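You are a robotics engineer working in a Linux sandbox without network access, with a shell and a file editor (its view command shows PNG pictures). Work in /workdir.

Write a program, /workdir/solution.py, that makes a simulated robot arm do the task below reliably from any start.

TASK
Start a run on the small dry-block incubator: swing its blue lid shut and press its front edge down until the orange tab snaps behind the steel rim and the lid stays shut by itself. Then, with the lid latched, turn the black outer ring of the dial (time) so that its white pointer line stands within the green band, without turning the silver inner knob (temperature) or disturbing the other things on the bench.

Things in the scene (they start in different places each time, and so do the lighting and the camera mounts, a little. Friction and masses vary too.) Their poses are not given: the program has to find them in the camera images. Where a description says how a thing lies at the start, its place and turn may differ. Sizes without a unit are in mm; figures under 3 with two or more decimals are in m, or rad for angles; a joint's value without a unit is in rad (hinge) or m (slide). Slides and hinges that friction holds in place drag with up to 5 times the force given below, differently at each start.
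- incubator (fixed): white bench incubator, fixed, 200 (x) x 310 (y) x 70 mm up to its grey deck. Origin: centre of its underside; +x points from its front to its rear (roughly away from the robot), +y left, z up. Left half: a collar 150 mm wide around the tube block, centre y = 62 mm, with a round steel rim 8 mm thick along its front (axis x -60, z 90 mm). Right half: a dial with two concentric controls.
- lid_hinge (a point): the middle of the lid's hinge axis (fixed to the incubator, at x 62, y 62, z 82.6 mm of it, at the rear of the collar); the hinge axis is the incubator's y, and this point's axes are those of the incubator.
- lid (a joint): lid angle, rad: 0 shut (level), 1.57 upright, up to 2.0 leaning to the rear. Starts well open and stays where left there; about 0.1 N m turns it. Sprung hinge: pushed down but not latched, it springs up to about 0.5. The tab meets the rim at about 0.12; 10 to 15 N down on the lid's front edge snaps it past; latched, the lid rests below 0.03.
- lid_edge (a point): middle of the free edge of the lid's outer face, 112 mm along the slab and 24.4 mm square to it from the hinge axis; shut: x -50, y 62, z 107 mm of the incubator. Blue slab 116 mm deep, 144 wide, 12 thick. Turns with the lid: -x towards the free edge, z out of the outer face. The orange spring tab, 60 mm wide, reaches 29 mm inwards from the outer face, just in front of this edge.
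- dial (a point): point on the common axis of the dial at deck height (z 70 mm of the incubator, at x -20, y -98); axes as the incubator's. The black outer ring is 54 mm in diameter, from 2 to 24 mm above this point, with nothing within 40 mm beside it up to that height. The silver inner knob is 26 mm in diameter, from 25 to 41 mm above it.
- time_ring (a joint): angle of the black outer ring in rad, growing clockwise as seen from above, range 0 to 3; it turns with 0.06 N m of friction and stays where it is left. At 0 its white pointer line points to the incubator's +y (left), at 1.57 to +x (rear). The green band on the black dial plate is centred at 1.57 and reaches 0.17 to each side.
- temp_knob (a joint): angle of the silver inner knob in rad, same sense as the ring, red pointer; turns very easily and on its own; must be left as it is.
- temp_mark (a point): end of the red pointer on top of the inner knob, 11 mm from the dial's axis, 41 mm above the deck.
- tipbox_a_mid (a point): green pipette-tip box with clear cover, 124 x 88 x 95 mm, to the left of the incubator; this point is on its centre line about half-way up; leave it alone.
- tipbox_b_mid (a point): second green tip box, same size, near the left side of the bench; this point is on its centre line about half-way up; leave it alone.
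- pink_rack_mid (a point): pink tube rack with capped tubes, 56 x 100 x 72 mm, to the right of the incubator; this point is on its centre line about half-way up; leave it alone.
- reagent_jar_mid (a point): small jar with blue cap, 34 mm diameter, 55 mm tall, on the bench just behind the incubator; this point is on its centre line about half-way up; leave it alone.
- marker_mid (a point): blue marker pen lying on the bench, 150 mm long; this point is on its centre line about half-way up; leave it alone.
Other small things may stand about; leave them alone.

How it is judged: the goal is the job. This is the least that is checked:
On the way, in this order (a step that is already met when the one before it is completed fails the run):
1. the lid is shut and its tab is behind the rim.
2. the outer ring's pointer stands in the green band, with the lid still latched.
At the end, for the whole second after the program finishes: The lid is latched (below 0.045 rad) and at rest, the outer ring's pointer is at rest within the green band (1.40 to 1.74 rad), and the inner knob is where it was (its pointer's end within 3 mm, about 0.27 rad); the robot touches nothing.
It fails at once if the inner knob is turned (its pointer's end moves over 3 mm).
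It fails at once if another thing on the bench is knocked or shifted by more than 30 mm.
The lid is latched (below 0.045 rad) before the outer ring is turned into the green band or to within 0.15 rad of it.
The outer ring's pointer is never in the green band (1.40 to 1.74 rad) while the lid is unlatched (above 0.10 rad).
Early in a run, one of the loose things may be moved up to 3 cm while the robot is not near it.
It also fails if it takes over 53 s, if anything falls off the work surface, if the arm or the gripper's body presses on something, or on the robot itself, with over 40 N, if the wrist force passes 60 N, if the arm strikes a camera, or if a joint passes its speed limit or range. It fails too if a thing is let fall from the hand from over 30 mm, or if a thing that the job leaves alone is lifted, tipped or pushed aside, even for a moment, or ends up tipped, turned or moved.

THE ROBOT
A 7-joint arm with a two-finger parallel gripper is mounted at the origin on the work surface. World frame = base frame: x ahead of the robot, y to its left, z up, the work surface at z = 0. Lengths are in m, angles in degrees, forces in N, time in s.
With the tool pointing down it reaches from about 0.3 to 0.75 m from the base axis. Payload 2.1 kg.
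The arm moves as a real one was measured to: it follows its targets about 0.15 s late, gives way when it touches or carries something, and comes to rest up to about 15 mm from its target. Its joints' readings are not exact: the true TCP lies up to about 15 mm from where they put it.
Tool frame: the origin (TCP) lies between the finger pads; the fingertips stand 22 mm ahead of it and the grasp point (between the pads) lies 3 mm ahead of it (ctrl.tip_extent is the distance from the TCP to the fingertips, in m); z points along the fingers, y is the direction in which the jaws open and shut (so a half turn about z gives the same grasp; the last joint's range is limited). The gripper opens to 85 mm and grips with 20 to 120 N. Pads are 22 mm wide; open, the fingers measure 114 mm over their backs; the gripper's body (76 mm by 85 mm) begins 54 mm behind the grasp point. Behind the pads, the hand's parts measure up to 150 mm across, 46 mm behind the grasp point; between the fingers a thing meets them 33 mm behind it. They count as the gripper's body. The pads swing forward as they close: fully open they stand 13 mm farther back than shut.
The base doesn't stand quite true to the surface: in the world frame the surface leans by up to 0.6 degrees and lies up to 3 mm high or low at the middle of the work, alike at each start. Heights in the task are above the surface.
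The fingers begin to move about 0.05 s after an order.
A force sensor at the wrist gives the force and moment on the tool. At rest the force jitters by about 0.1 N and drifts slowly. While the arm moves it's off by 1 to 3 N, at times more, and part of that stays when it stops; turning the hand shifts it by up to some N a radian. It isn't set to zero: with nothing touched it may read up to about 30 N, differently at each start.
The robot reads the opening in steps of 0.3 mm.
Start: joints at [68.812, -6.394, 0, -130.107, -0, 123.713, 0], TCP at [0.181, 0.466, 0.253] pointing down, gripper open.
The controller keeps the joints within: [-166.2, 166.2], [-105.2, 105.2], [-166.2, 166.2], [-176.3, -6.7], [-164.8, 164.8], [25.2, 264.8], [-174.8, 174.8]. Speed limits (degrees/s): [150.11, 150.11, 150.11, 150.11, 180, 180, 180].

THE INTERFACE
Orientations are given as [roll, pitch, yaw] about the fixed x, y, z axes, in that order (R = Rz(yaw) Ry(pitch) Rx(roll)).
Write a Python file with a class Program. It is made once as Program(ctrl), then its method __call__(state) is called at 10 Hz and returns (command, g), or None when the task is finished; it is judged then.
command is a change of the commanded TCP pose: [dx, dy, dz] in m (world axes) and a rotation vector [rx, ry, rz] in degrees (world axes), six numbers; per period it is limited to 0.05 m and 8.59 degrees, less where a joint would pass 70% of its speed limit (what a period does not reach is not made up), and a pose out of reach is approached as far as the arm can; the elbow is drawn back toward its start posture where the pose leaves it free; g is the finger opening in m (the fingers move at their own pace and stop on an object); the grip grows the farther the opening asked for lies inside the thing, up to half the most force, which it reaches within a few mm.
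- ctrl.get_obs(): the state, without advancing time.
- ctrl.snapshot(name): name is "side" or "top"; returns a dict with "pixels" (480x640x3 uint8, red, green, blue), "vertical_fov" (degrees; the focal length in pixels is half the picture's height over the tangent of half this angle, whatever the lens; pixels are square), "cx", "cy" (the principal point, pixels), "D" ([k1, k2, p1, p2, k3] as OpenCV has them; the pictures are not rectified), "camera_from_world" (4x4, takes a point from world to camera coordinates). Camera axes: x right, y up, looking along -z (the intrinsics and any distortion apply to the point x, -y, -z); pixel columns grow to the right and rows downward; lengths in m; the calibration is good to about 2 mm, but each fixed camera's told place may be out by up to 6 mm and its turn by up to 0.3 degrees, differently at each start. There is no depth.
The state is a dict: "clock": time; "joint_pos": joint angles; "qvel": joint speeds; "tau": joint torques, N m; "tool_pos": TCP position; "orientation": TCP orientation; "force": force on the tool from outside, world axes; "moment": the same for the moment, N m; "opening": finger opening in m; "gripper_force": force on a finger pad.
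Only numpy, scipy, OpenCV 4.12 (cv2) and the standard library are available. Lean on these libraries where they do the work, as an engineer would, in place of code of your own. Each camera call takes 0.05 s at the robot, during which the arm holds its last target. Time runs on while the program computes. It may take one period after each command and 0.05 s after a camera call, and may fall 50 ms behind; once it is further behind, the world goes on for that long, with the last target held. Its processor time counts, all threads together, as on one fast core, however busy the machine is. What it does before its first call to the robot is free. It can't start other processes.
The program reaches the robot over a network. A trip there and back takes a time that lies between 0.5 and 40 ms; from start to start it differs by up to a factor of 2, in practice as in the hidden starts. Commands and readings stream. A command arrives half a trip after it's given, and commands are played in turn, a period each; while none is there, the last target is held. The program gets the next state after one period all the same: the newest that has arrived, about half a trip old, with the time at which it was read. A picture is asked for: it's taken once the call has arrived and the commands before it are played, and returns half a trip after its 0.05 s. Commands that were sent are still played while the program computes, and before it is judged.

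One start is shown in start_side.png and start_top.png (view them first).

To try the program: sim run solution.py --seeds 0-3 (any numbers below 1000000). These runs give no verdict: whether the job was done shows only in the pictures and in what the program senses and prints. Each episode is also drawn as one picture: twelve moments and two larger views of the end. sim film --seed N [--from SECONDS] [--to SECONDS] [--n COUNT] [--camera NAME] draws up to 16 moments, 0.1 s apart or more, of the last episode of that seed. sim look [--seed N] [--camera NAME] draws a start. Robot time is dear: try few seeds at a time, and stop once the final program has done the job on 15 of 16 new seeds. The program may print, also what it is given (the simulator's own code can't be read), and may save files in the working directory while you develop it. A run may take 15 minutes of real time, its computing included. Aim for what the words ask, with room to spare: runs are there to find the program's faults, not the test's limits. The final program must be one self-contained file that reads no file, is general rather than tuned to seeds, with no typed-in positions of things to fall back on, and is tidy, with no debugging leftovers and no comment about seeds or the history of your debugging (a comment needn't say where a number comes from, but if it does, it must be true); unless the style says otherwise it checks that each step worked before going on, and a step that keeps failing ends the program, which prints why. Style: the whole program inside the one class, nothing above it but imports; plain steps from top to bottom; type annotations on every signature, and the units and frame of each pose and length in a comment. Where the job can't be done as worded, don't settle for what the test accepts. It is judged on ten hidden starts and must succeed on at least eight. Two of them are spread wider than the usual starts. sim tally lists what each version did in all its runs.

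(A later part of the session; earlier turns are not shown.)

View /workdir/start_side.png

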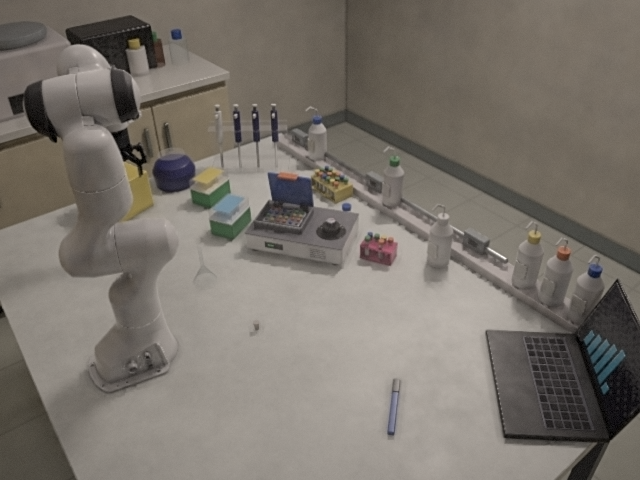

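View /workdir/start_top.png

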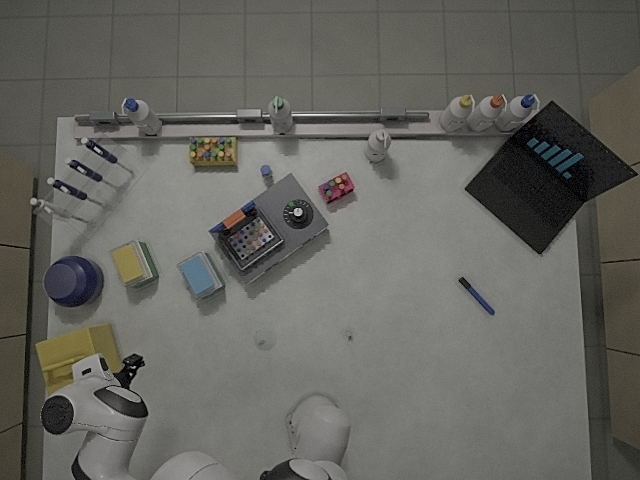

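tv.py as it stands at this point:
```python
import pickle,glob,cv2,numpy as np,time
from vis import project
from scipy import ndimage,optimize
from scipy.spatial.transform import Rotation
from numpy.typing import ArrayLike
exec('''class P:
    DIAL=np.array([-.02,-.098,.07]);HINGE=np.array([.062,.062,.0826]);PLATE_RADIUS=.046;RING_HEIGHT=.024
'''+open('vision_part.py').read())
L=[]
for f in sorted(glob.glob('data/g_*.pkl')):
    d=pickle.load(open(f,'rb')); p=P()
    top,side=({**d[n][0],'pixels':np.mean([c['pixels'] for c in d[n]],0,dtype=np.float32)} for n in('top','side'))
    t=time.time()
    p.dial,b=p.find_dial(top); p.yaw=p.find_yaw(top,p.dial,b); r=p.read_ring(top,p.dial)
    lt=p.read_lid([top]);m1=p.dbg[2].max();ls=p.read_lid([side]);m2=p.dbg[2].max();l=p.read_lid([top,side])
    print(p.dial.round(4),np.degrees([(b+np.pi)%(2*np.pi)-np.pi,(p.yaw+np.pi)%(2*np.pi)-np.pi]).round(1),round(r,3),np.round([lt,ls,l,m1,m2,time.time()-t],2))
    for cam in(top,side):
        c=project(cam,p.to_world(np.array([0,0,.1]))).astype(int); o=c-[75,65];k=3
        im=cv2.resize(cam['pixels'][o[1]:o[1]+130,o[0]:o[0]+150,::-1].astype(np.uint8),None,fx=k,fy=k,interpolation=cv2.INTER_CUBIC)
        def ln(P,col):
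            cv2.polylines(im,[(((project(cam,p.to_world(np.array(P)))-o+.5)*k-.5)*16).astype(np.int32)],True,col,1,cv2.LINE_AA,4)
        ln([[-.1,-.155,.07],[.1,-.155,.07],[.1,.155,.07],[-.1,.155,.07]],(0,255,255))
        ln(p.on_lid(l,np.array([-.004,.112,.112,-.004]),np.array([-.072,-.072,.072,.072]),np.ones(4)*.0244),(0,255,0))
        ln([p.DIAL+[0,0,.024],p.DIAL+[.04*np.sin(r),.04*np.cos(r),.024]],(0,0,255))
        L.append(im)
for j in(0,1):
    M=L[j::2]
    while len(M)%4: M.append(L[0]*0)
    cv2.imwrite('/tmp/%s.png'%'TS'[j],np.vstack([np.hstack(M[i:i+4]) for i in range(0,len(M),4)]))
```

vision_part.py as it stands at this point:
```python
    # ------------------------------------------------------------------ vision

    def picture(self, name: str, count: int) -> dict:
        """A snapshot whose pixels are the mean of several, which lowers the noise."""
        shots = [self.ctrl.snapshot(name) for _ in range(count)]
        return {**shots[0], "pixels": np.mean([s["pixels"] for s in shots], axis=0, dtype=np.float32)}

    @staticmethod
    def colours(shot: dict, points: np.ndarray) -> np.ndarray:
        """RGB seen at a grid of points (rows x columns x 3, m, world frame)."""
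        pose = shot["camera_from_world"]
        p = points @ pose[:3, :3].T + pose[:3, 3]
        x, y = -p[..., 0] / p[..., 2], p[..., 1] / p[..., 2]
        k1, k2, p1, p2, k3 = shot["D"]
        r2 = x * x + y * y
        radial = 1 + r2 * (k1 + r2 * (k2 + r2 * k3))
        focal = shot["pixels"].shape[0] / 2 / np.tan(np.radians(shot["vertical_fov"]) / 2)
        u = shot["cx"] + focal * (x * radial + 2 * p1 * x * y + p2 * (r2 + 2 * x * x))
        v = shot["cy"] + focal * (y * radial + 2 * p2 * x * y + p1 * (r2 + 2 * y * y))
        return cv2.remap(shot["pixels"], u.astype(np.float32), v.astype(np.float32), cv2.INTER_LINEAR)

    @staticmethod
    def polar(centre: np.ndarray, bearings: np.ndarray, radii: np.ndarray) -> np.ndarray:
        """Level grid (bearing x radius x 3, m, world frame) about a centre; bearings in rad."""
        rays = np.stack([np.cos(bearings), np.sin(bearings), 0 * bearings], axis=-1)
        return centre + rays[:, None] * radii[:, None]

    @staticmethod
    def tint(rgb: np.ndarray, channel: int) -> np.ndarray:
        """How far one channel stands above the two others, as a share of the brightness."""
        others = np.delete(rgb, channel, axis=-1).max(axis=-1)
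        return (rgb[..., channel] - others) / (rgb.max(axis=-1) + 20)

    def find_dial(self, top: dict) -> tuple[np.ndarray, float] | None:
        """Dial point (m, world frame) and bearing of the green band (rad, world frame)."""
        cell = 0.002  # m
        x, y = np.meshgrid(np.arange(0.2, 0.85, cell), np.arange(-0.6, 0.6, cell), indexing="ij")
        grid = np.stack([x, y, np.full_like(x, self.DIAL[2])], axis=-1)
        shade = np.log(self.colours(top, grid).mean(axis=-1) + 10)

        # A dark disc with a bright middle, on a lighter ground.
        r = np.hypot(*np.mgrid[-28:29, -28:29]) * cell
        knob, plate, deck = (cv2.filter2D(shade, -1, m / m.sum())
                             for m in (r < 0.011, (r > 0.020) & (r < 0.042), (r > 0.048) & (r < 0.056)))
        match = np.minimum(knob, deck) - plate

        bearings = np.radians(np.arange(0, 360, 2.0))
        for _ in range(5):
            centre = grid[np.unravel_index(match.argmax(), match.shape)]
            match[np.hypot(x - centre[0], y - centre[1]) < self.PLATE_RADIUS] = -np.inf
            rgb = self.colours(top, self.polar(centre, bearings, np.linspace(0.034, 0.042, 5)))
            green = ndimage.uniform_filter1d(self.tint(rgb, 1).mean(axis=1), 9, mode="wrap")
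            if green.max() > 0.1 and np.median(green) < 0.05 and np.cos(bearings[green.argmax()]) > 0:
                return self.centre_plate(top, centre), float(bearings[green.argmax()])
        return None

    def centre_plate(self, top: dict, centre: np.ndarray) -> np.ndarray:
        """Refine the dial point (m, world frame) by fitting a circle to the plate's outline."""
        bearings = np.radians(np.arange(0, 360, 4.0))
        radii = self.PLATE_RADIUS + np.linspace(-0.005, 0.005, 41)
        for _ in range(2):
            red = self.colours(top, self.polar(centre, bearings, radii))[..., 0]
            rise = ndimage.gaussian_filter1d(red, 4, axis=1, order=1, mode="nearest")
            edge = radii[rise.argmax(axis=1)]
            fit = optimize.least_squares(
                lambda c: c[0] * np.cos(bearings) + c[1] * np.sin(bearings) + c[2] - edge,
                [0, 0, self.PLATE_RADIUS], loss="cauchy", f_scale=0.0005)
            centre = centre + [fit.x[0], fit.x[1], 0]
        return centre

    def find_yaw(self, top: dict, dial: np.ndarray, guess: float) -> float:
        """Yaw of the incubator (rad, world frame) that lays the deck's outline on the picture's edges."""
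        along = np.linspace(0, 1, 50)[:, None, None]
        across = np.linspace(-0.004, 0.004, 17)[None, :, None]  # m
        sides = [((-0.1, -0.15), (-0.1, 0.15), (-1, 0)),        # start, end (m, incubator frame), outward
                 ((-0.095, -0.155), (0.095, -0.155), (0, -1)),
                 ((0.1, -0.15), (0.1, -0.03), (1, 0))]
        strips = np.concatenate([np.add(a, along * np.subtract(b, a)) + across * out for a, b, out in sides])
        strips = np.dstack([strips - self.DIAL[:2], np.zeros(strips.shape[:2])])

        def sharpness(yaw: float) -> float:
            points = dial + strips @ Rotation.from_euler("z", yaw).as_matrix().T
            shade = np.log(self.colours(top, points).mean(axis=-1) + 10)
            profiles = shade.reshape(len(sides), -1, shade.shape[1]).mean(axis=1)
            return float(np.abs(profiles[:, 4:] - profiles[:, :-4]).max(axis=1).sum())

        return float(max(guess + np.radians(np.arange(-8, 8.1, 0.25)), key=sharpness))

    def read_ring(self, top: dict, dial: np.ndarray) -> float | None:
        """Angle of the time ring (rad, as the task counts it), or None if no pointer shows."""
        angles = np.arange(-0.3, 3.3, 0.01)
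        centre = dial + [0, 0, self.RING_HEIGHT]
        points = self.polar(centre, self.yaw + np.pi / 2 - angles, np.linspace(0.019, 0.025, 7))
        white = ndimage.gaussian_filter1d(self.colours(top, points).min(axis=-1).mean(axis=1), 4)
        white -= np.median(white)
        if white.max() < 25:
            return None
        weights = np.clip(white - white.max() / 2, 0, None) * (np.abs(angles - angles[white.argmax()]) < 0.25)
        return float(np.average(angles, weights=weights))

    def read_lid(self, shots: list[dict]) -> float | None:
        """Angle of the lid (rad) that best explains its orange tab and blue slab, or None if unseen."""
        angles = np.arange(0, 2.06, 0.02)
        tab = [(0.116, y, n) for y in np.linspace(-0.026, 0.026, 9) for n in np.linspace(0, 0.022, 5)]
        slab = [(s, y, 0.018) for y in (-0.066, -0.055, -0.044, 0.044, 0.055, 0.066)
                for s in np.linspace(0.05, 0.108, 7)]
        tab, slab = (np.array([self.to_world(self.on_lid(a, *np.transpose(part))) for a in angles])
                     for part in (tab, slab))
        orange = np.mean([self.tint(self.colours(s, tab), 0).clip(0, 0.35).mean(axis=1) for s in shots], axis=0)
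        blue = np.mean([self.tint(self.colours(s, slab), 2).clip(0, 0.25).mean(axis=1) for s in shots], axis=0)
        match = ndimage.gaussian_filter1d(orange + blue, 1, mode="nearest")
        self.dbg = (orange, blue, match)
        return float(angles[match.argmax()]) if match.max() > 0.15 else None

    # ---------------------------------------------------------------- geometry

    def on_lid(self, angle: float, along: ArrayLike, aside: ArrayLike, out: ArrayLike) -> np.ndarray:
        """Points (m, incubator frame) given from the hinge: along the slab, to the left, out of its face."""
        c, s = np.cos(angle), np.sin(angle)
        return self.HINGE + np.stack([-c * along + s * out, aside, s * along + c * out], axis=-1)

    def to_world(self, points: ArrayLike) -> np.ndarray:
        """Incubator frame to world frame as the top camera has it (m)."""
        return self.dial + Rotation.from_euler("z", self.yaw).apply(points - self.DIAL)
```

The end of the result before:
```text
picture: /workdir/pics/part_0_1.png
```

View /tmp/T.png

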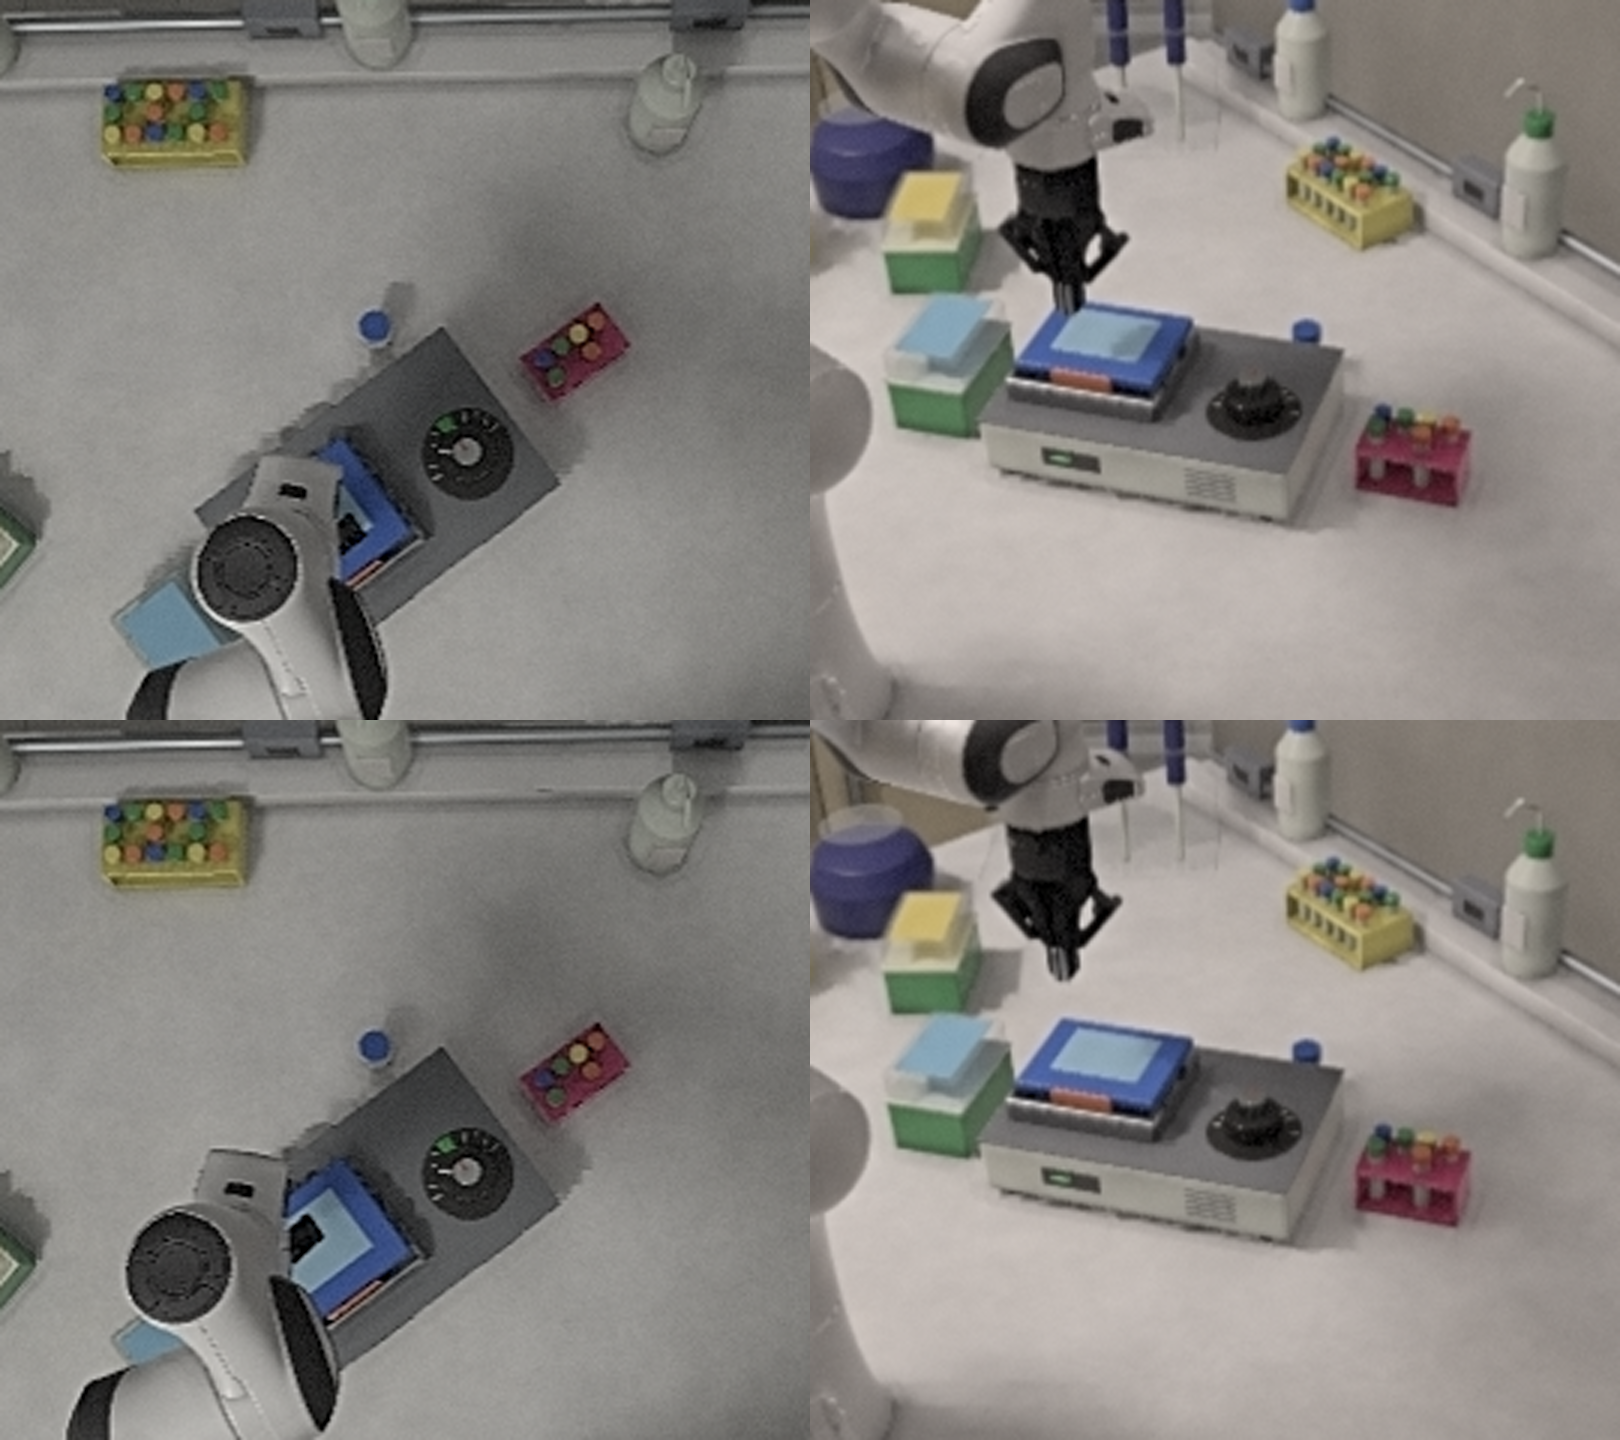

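```bash
cd /workdir; cat > solution.py <<'E'
from collections.abc import Generator
from typing import Any

import cv2
import numpy as np
from numpy.typing import ArrayLike
from scipy import ndimage, optimize
from scipy.spatial.transform import Rotation


class Program:
    """Latch the incubator's lid, then turn its time ring into the green band.

    The top camera finds the incubator. Camera and arm together can be off by more than the open
    jaws clear the ring, so the fingers feel for the lid, the rim and the collar before they go
    near the dial. The hand points down throughout; its place is that of the shut fingers' tips.
    """

    Steps = Generator[tuple[np.ndarray, float], None, Any]  # yields one (command, opening) a period

    PERIOD = 0.1  # s
    TIME_LIMIT = 53.0  # s

    # The incubator (m, incubator frame).
    DIAL = np.array([-0.020, -0.098, 0.070])
    HINGE = np.array([0.062, 0.062, 0.0826])
    LID_TOP_Z = 0.107
    RIM_FRONT_X = -0.064
    COLLAR_RIGHT_Y = -0.013
    # Its parts (m): the lid's from the hinge axis, the dial's from the dial point.
    LID_LENGTH = 0.112
    LID_FACE = 0.0244
    PLATE_RADIUS = 0.046
    RING_DIAMETER = 0.054
    RING_HEIGHT = 0.024
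    # Angles (rad).
    BAND_CENTRE = 1.57
    RING_TOLERANCE = 0.10
    LID_SEEN_SHUT = 0.15  # an unlatched lid springs up to about 0.5

    # The hand (m): half the size of the shut fingertips along tool x and y, and the widest opening.
    FINGER_HALF_X = 0.011
    FINGER_HALF_Y = 0.0145
    OPEN = 0.085

    def __init__(self, ctrl: Any) -> None:
        self.ctrl = ctrl
        self.state = ctrl.get_obs()
        self.target = self.tip()  # commanded fingertip place (m, world frame)
        self.target_yaw = self.hand_yaw()  # commanded hand yaw (rad, world frame)
        self.opening = self.OPEN  # commanded opening (m)
        self.dial = np.zeros(3)  # dial point as the top camera has it (m, world frame)
        self.yaw = 0.0  # the incubator's yaw (rad, world frame)
        self.felt = np.zeros(3)  # where the arm feels things less where they are seen (m, incubator axes)
        self.side_shift = np.zeros(2)  # lays the side picture on the top camera's findings (pixels)
        self.steps = self.run()

    def __call__(self, state: dict) -> tuple[np.ndarray, float] | None:
        self.state = state
        return next(self.steps, None)

    # ----------------------------------------------------------------- the job

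    def run(self) -> Steps:
        try:
            lid, ring = yield from self.survey()
            yield from self.latch_lid(lid)
            yield from self.feel_for_dial()
            yield from self.set_time(ring)
        except RuntimeError as error:
            print(f"Stopped: {error}.")
            yield from self.back_away()

    def survey(self) -> Steps:
        """Find the incubator; return the angles of its lid and its ring (rad)."""
        for _ in range(3):
            top = self.picture("top", 2)
            found = self.find_dial(top)
            if found is not None:
                self.dial, bearing = found
                self.yaw = self.find_yaw(top, bearing)
                lid, ring = self.read_lid(top), self.read_ring(top)
                if lid is not None and ring is not None:
                    self.side_shift = self.align_side(self.picture("side", 1), lid)
                    return lid, ring
            yield from self.hold(0.3)
        raise RuntimeError("the top camera does not show the dial, its pointer and the lid")

    def latch_lid(self, lid: float) -> Steps:
        """Shut the lid from this angle (rad), press it, and see that it stays down."""
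        self.opening = 0.0
        for force in (26.0, 36.0):  # N
            yield from self.swing_lid(lid)
            pressed = yield from self.touch([0, 0, -1], 0.02, 0.075, force, "the lid")
            yield from self.move([[pressed[0], pressed[1], 0.175]], 0.09)
            lid = self.read_lid(self.picture("side", 1))
            if lid is None:
                raise RuntimeError("the side camera does not show the lid")
            if lid < self.LID_SEEN_SHUT:
                self.felt[2] += pressed[2] - self.LID_TOP_Z
                return
        raise RuntimeError(f"the lid does not latch and stands at {lid:.2f} rad")

    def swing_lid(self, lid: float) -> Steps:
        """Go down behind the lid (at this angle, rad) and draw it forward until it is nearly shut."""
        # Fingertip path (m, incubator frame): on the outer face, nearing the free edge as the lid falls.
        angles = np.linspace(min(lid, np.pi / 2), 0.25, 15)
        along = np.interp(angles, [0.25, 1.2], [0.104, 0.085])
        arc = self.on_lid(angles, along, 0.0, self.LID_FACE) + [self.FINGER_HALF_X, 0, 0]
        edge, face = self.on_lid(lid, np.array([self.LID_LENGTH, along[0]]), 0.0, self.LID_FACE)
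        x, y = max(edge[0], face[0]) + self.FINGER_HALF_X + 0.035, self.HINGE[1]
        yield from self.move([[x, y, 0.245]], 0.17, yaw=self.yaw, rest=0.1)
        yield from self.move([[x, y, face[2]]], 0.08, rest=0.1)
        yield from self.move([*arc, [-0.032, y, 0.129]], 0.06, limit=30.0, rest=0.1)

    def feel_for_dial(self) -> Steps:
        """Touch the rim from the front and the collar from the right (m, incubator frame)."""
        low, high, y = 0.082, 0.135, 0.045
        x = self.RIM_FRONT_X - self.FINGER_HALF_X - 0.032
        yield from self.move([[x, y, 0.150], [x, y, low]], 0.10)
        rim = yield from self.touch([1, 0, 0], 0.03, 0.075, 6.0, "the rim")
        self.felt[0] += rim[0] + self.FINGER_HALF_X - self.RIM_FRONT_X

        x, beside = self.RIM_FRONT_X - 0.027, self.COLLAR_RIGHT_Y - self.FINGER_HALF_Y - 0.035
        yield from self.move([[x, y, low]], 0.07, rest=0.1)
        yield from self.move([[x, y, high], [0.038, beside, high], [0.038, beside, low]], 0.10)
        collar = yield from self.touch([0, 1, 0], 0.03, 0.080, 6.0, "the collar")
        self.felt[1] += collar[1] + self.FINGER_HALF_Y - self.COLLAR_RIGHT_Y

        beside = self.COLLAR_RIGHT_Y - 0.032
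        yield from self.move([[0.038, beside, low]], 0.07, rest=0.1)
        yield from self.move([[0.038, beside, high]], 0.09, rest=0.2)
        if np.abs(self.felt).max() > 0.035:
            raise RuntimeError(f"touch and camera disagree by {np.round(self.felt, 3)} m")

    def set_time(self, ring: float) -> Steps:
        """Turn the ring from this angle (rad) to the middle of the band, and see that it is there."""
        for _ in range(2):
            yield from self.turn_ring(self.BAND_CENTRE - ring)
            ring = yield from self.inspect()
            if abs(ring - self.BAND_CENTRE) < self.RING_TOLERANCE:
                print(f"Done: the lid is latched and the ring stands at {ring:.2f} rad.")
                return
            if self.state["clock"] > self.TIME_LIMIT - 13:
                break
        raise RuntimeError(f"the ring stands at {ring:.2f} rad, off the middle of the band")

    def turn_ring(self, turn: float) -> Steps:
        """Grip the ring below the knob, turn it clockwise by this angle (rad), let go and rise."""
        above = self.DIAL + [0, 0, 0.060]  # m, incubator frame
        around = self.DIAL + [0, 0, 0.006]  # the tips stand about 4 mm higher at the ring's width
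        self.opening = self.OPEN
        yield from self.move([above], 0.13, yaw=self.yaw + turn / 2)
        yield from self.settle(above, 0.004)
        yield from self.move([self.local(self.target) + around - above], 0.05, limit=10.0)
        yield from self.settle(around, 0.003)

        self.opening = self.RING_DIAMETER - 0.008
        yield from self.hold(0.8)
        if abs(self.state["opening"] - self.RING_DIAMETER) > 0.005:
            raise RuntimeError(f"the jaws shut to {self.state['opening']:.3f} m, which is not the ring")

        goal = self.hand_yaw() - turn  # rad, world frame
        yield from self.move([self.local(self.tip())], 0.05, yaw=goal, turn_rate=0.6, limit=35.0, rest=0.4)
        for _ in range(10):
            if abs(goal - self.hand_yaw()) < 0.012:
                break
            yield self.command(self.target, self.target_yaw + 0.25 * (goal - self.hand_yaw()))

        self.opening = self.OPEN
        yield from self.hold(0.6)
        yield from self.move([[*self.local(self.target)[:2], 0.150]], 0.08, rest=0.1)

    def inspect(self) -> Steps:
        """Move out of the top camera's view of the dial, check the lid, return the ring's angle (rad)."""
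        aside = np.array([0.42, max(0.65 * self.dial[1], self.dial[1]) + 0.19, 0.19])  # m, world frame
        for _ in range(2):
            yield from self.move([self.local(aside)], 0.18, yaw=self.yaw)
            ring = self.read_ring(self.picture("top", 2))
            if ring is not None:
                lid = self.read_lid(self.picture("side", 1))
                if lid is None or lid >= self.LID_SEEN_SHUT:
                    raise RuntimeError("the lid is no longer seen shut")
                return ring
            aside += [-0.04, 0.10, 0]
        raise RuntimeError("the top camera does not show the ring's pointer")

    def back_away(self) -> Steps:
        """Let go if the ring is held, and rise clear of the incubator."""
        if self.opening > 0:
            self.opening = self.OPEN
            yield from self.hold(0.5)
        yield from self.move([[*self.local(self.tip())[:2], 0.245]], 0.10, limit=np.inf)

    # ------------------------------------------------------------------ motion

    def tip(self) -> np.ndarray:
        """Measured fingertip place (m, world frame)."""
        return self.state["tool_pos"] - np.array([0, 0, self.ctrl.tip_extent])

    def hand_yaw(self) -> float:
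        """Measured hand yaw (rad, world frame)."""
        return float(np.radians(self.state["orientation"][2]))

    def command(self, place: np.ndarray, yaw: float) -> tuple[np.ndarray, float]:
        """The command that sets the target to this place (m) and yaw (rad), both in the world frame."""
        change = np.r_[place - self.target, 0, 0, np.degrees(yaw - self.target_yaw)]
        self.target, self.target_yaw = place, yaw
        return change, self.opening

    def hold(self, seconds: float) -> Steps:
        for _ in range(round(seconds / self.PERIOD)):
            yield self.command(self.target, self.target_yaw)

    def move(self, points: ArrayLike, speed: float, yaw: float | None = None, turn_rate: float = 0.8,
             limit: float = 20.0, rest: float = 0.3) -> Steps:
        """Follow points (m, incubator frame) to a yaw (rad, world frame), easing in and out.

        speed (m/s) and turn_rate (rad/s) are means; rest (s) lets the arm catch up. A force more than
        limit (N) above the one at the outset ends the job.
        """
        path = np.vstack([self.target, self.to_world(np.array(points) + self.felt)])
        marks = np.r_[0, np.cumsum(np.linalg.norm(np.diff(path, axis=0), axis=1) + 1e-9)]
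        first_yaw = self.target_yaw
        turn = 0.0 if yaw is None else yaw - first_yaw
        count = int(np.ceil(max(marks[-1] / speed, abs(turn) / turn_rate, 0.3) / self.PERIOD))
        allowed = self.load() + limit
        for share in (1 - np.cos(np.pi * np.arange(1, count + 1) / count)) / 2:
            place = np.array([np.interp(share * marks[-1], marks, axis) for axis in path.T])
            yield self.command(place, first_yaw + share * turn)
            if self.load() > allowed:
                raise RuntimeError(f"the hand met something at {np.round(self.tip(), 3)} m")
        yield from self.hold(rest)

    def load(self) -> float:
        """Size of the force on the hand (N), from the sensor's reading at the start."""
        return float(np.linalg.norm(self.state["force"] - self.force_zero))

    def settle(self, point: np.ndarray, tolerance: float) -> Steps:
        """Lead the target on until the arm, whose joints stick, stands at a point (m, incubator frame)."""
        goal = self.to_world(point + self.felt)
        for _ in range(15):
            if np.linalg.norm(goal - self.tip()) < tolerance:
                return
            yield self.command(self.target + 0.2 * (goal - self.tip()), self.target_yaw)
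        if np.linalg.norm(goal - self.tip()) > 2 * tolerance:
            raise RuntimeError("the arm does not come to its place at the dial")

    def touch(self, direction: ArrayLike, speed: float, reach: float, force: float, what: str) -> Steps:
        """Advance (incubator axes, m/s, up to reach m) until a force (N) lasts for two periods.

        Returns the fingertips' place (m, incubator frame).
        """
        direction = Rotation.from_euler("z", self.yaw).apply(direction)
        free, loaded = self.state["force"], 0
        for _ in range(round(reach / speed / self.PERIOD)):
            yield self.command(self.target + direction * speed * self.PERIOD, self.target_yaw)
            loaded = loaded + 1 if (free - self.state["force"]) @ direction > force else 0
            if loaded == 2:
                return self.local(self.tip())
        raise RuntimeError(f"the fingers did not meet {what}")

E
python3 - <<'E'
v=open('vision_part.py').read()
v=v.replace('''        return {**shots[0], "pixels": np.mean([s["pixels"] for s in shots], axis=0, dtype=np.float32)}
''','''        shot = {**shots[0], "pixels": np.mean([s["pixels"] for s in shots], axis=0, dtype=np.float32)}
        return self.shifted(shot, self.side_shift) if name == "side" else shot

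    @staticmethod
    def shifted(shot: dict, shift: ArrayLike) -> dict:
        """The snapshot with its principal point moved (pixels)."""
        return {**shot, "cx": shot["cx"] + shift[0], "cy": shot["cy"] + shift[1]}
''')
v=v.replace("np.radians(np.arange(0, 360, 2.0))","np.radians(np.arange(-180, 180, 2.0))")
v=v.replace("def find_yaw(self, top: dict, dial: np.ndarray, guess","def find_yaw(self, top: dict, guess").replace("points = dial + strips","points = self.dial + strips").replace("np.arange(-8, 8.1, 0.25)","np.arange(-14, 14.1, 0.25)")
v=v.replace("def read_ring(self, top: dict, dial: np.ndarray)","def read_ring(self, top: dict)").replace("centre = dial + [0, 0, self.RING","centre = self.dial + [0, 0, self.RING")
i=v.index("    def read_lid"); 
v=v[:i]+'''    def lid_points(self, angles: np.ndarray) -> tuple[np.ndarray, np.ndarray]:
        """Points of the tab and of the slab (angle x point x 3, m, world frame) at lid angles (rad)."""
        tab = [(0.116, y, out) for y in np.linspace(-0.026, 0.026, 9) for out in np.linspace(0, 0.022, 5)]
        slab = [(along, y, 0.018) for y in (-0.066, -0.055, -0.044, 0.044, 0.055, 0.066)
                for along in np.linspace(0.05, 0.108, 7)]
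        return tuple(self.to_world(self.on_lid(angles[:, None], *np.transpose(part))) for part in (tab, slab))

    def lid_match(self, shot: dict, tab: np.ndarray, slab: np.ndarray) -> np.ndarray:
        """How orange the tab's points look plus how blue the slab's, for each angle."""
        orange = self.tint(self.colours(shot, tab), 0).clip(0, 0.35).mean(axis=1)
        blue = self.tint(self.colours(shot, slab), 2).clip(0, 0.25).mean(axis=1)
        return orange + blue

    def read_lid(self, shot: dict) -> float | None:
        """Angle of the lid (rad), or None if it does not show."""
        angles = np.arange(0, 2.06, 0.02)
        match = ndimage.gaussian_filter1d(self.lid_match(shot, *self.lid_points(angles)), 1, mode="nearest")
        return float(angles[match.argmax()]) if match.max() > 0.15 else None

    def align_side(self, side: dict, lid: float) -> np.ndarray:
        """Shift (pixels) that makes the side picture show the lid where the top one does (angle in rad)."""
        points = self.lid_points(np.array([lid]))
        shifts = np.mgrid[-8:9, -8:9].reshape(2, -1).T
        return max(shifts, key=lambda shift: self.lid_match(self.shifted(side, shift), *points)[0])

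    # ---------------------------------------------------------------- geometry

    def on_lid(self, angle: ArrayLike, along: ArrayLike, aside: ArrayLike, out: ArrayLike) -> np.ndarray:
        """Points (m, incubator frame) given from the hinge: along the slab, to the left, out of its face."""
        c, s = np.cos(angle), np.sin(angle)
        parts = np.broadcast_arrays(s * out - c * along, aside, s * along + c * out)
        return self.HINGE + np.stack(parts, axis=-1)

    def to_world(self, points: np.ndarray) -> np.ndarray:
        """From the incubator frame to the world frame, as the top camera has it (m)."""
        return self.dial + (points - self.DIAL) @ Rotation.from_euler("z", self.yaw).as_matrix().T

    def local(self, place: np.ndarray) -> np.ndarray:
        """A place of the arm (m, world frame) in the incubator frame, corrected by what was felt."""
        return self.DIAL + Rotation.from_euler("z", -self.yaw).apply(place - self.dial) - self.felt
'''
s=open('solution.py').read().replace("        self.opening = self.OPEN  # commanded opening (m)\n","        self.opening = self.OPEN  # commanded opening (m)\n        self.force_zero = self.state[\"force\"]  # the sensor's reading with nothing touched (N, world axes)\n")
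open('solution.py','w').write(s+v)
E
cat > wrap.py <<'E'


Base = Program
class Program(Base):
    def __init__(s, c):
        s.log=[]; s.pics=[]; super().__init__(c)
    def picture(s,n,k):
        p=super().picture(n,k); s.pics.append((n,{**p,'pixels':p['pixels'].round().astype('uint8')})); return p
    def read_lid(s,p):
        a=super().read_lid(p); m=s.lid_match(p,*s.lid_points(np.array([a or 0,.15,.5]))); print('lid',a,m.round(2),end='; '); return a
    def read_ring(s,p):
        a=super().read_ring(p); print('ring',a and round(a,3),end='; '); return a
    def __call__(s, st):
        c=super().__call__(st)
        g=s.steps; names=[]
        while g is not None and g.gi_frame is not None: names.append(g.__name__); g=g.gi_yieldfrom
        s.log.append(('/'.join(names[-2:]),st,s.target+[0,0,.022],s.target_yaw,s.felt.copy()))
        if c is None:
            import pickle
            n='data/r_%d.pkl'%(s.dial[0]*1e5); pickle.dump((s.log,s.dial,s.yaw,s.pics),open(n,'wb'))
            print(n,'dial',s.dial.round(3),'yaw',round(np.degrees(s.yaw),1),'felt',(s.felt*1e3).round(1),'shift',s.side_shift)
        return c
E
cat > pl.py <<'E'
import pickle,sys,numpy as np
from scipy.spatial.transform import Rotation as R
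np.set_printoptions(precision=1,suppress=True,linewidth=200,floatmode='fixed',sign=' ')
log,dial,yaw,pics=pickle.load(open(sys.argv[1],'rb')); Q=R.from_euler('z',-yaw)
loc=lambda p:(Q.apply(p-dial)+[-.02,-.098,.07-.022]-log[-1][4])*1e3
f0=log[0][1]['force'];m0=log[0][1]['moment']
for tag,s,c,cy,_ in log:
    if len(sys.argv)>2 and not any(a in tag for a in sys.argv[2:]): continue
    o=s['orientation']
    print(f"{s['clock']:5.1f} {tag:20s}",loc(s['tool_pos']),loc(c)-loc(s['tool_pos']),Q.apply(s['force']-f0),'%.2f'%(s['moment']-m0)[2],np.array([o[2]-np.degrees(yaw),np.degrees(cy)-o[2]]),'%.1f %.0f'%(s['opening']*1e3,s['gripper_force']))
E
cat solution.py wrap.py > dev.py; sim run dev.py --seeds 1-2
```

```text
seed 1: ran (32.62 s, 0.05 s of it while the program computed)
  peaks (forces smoothed over 0.04 s; joint_speed as a share of its limit): {'wrist_N': 36.17, 'joint_speed': 0.4}
  printed:
    lid 1.82 [0.54 0.01 0.06]; ring 0.678; lid 0.0 [0.43 0.29 0.12]; ring 1.568; lid 0.0 [0.43 0.29 0.12]; Done: the lid is latched and the ring stands at 1.57 rad.
    data/r_47543.pkl dial [0.475 0.022 0.07 ] yaw 35.7 felt [ -0.7 -18.9   0.6] shift [4 3]
seed 2: ran (31.77 s)
  peaks (forces smoothed over 0.04 s; joint_speed as a share of its limit): {'wrist_N': 32.34, 'joint_speed': 0.31}
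  printed:
    lid 1.3800000000000001 [0.53 0.01 0.08]; ring 0.828; lid 0.04 [0.39 0.29 0.05]; ring 1.551; lid 0.04 [0.39 0.29 0.05]; Done: the lid is latched and the ring stands at 1.55 rad.
    data/r_54621.pkl dial [ 0.546 -0.05   0.07 ] yaw -1.0 felt [ -2.9 -10.1   2.2] shift [-2 -1]
seed 1 drawn, picture: /workdir/pics/film_17_1.png
seed 2 drawn, picture: /workdir/pics/film_17_2.png
2 run
```

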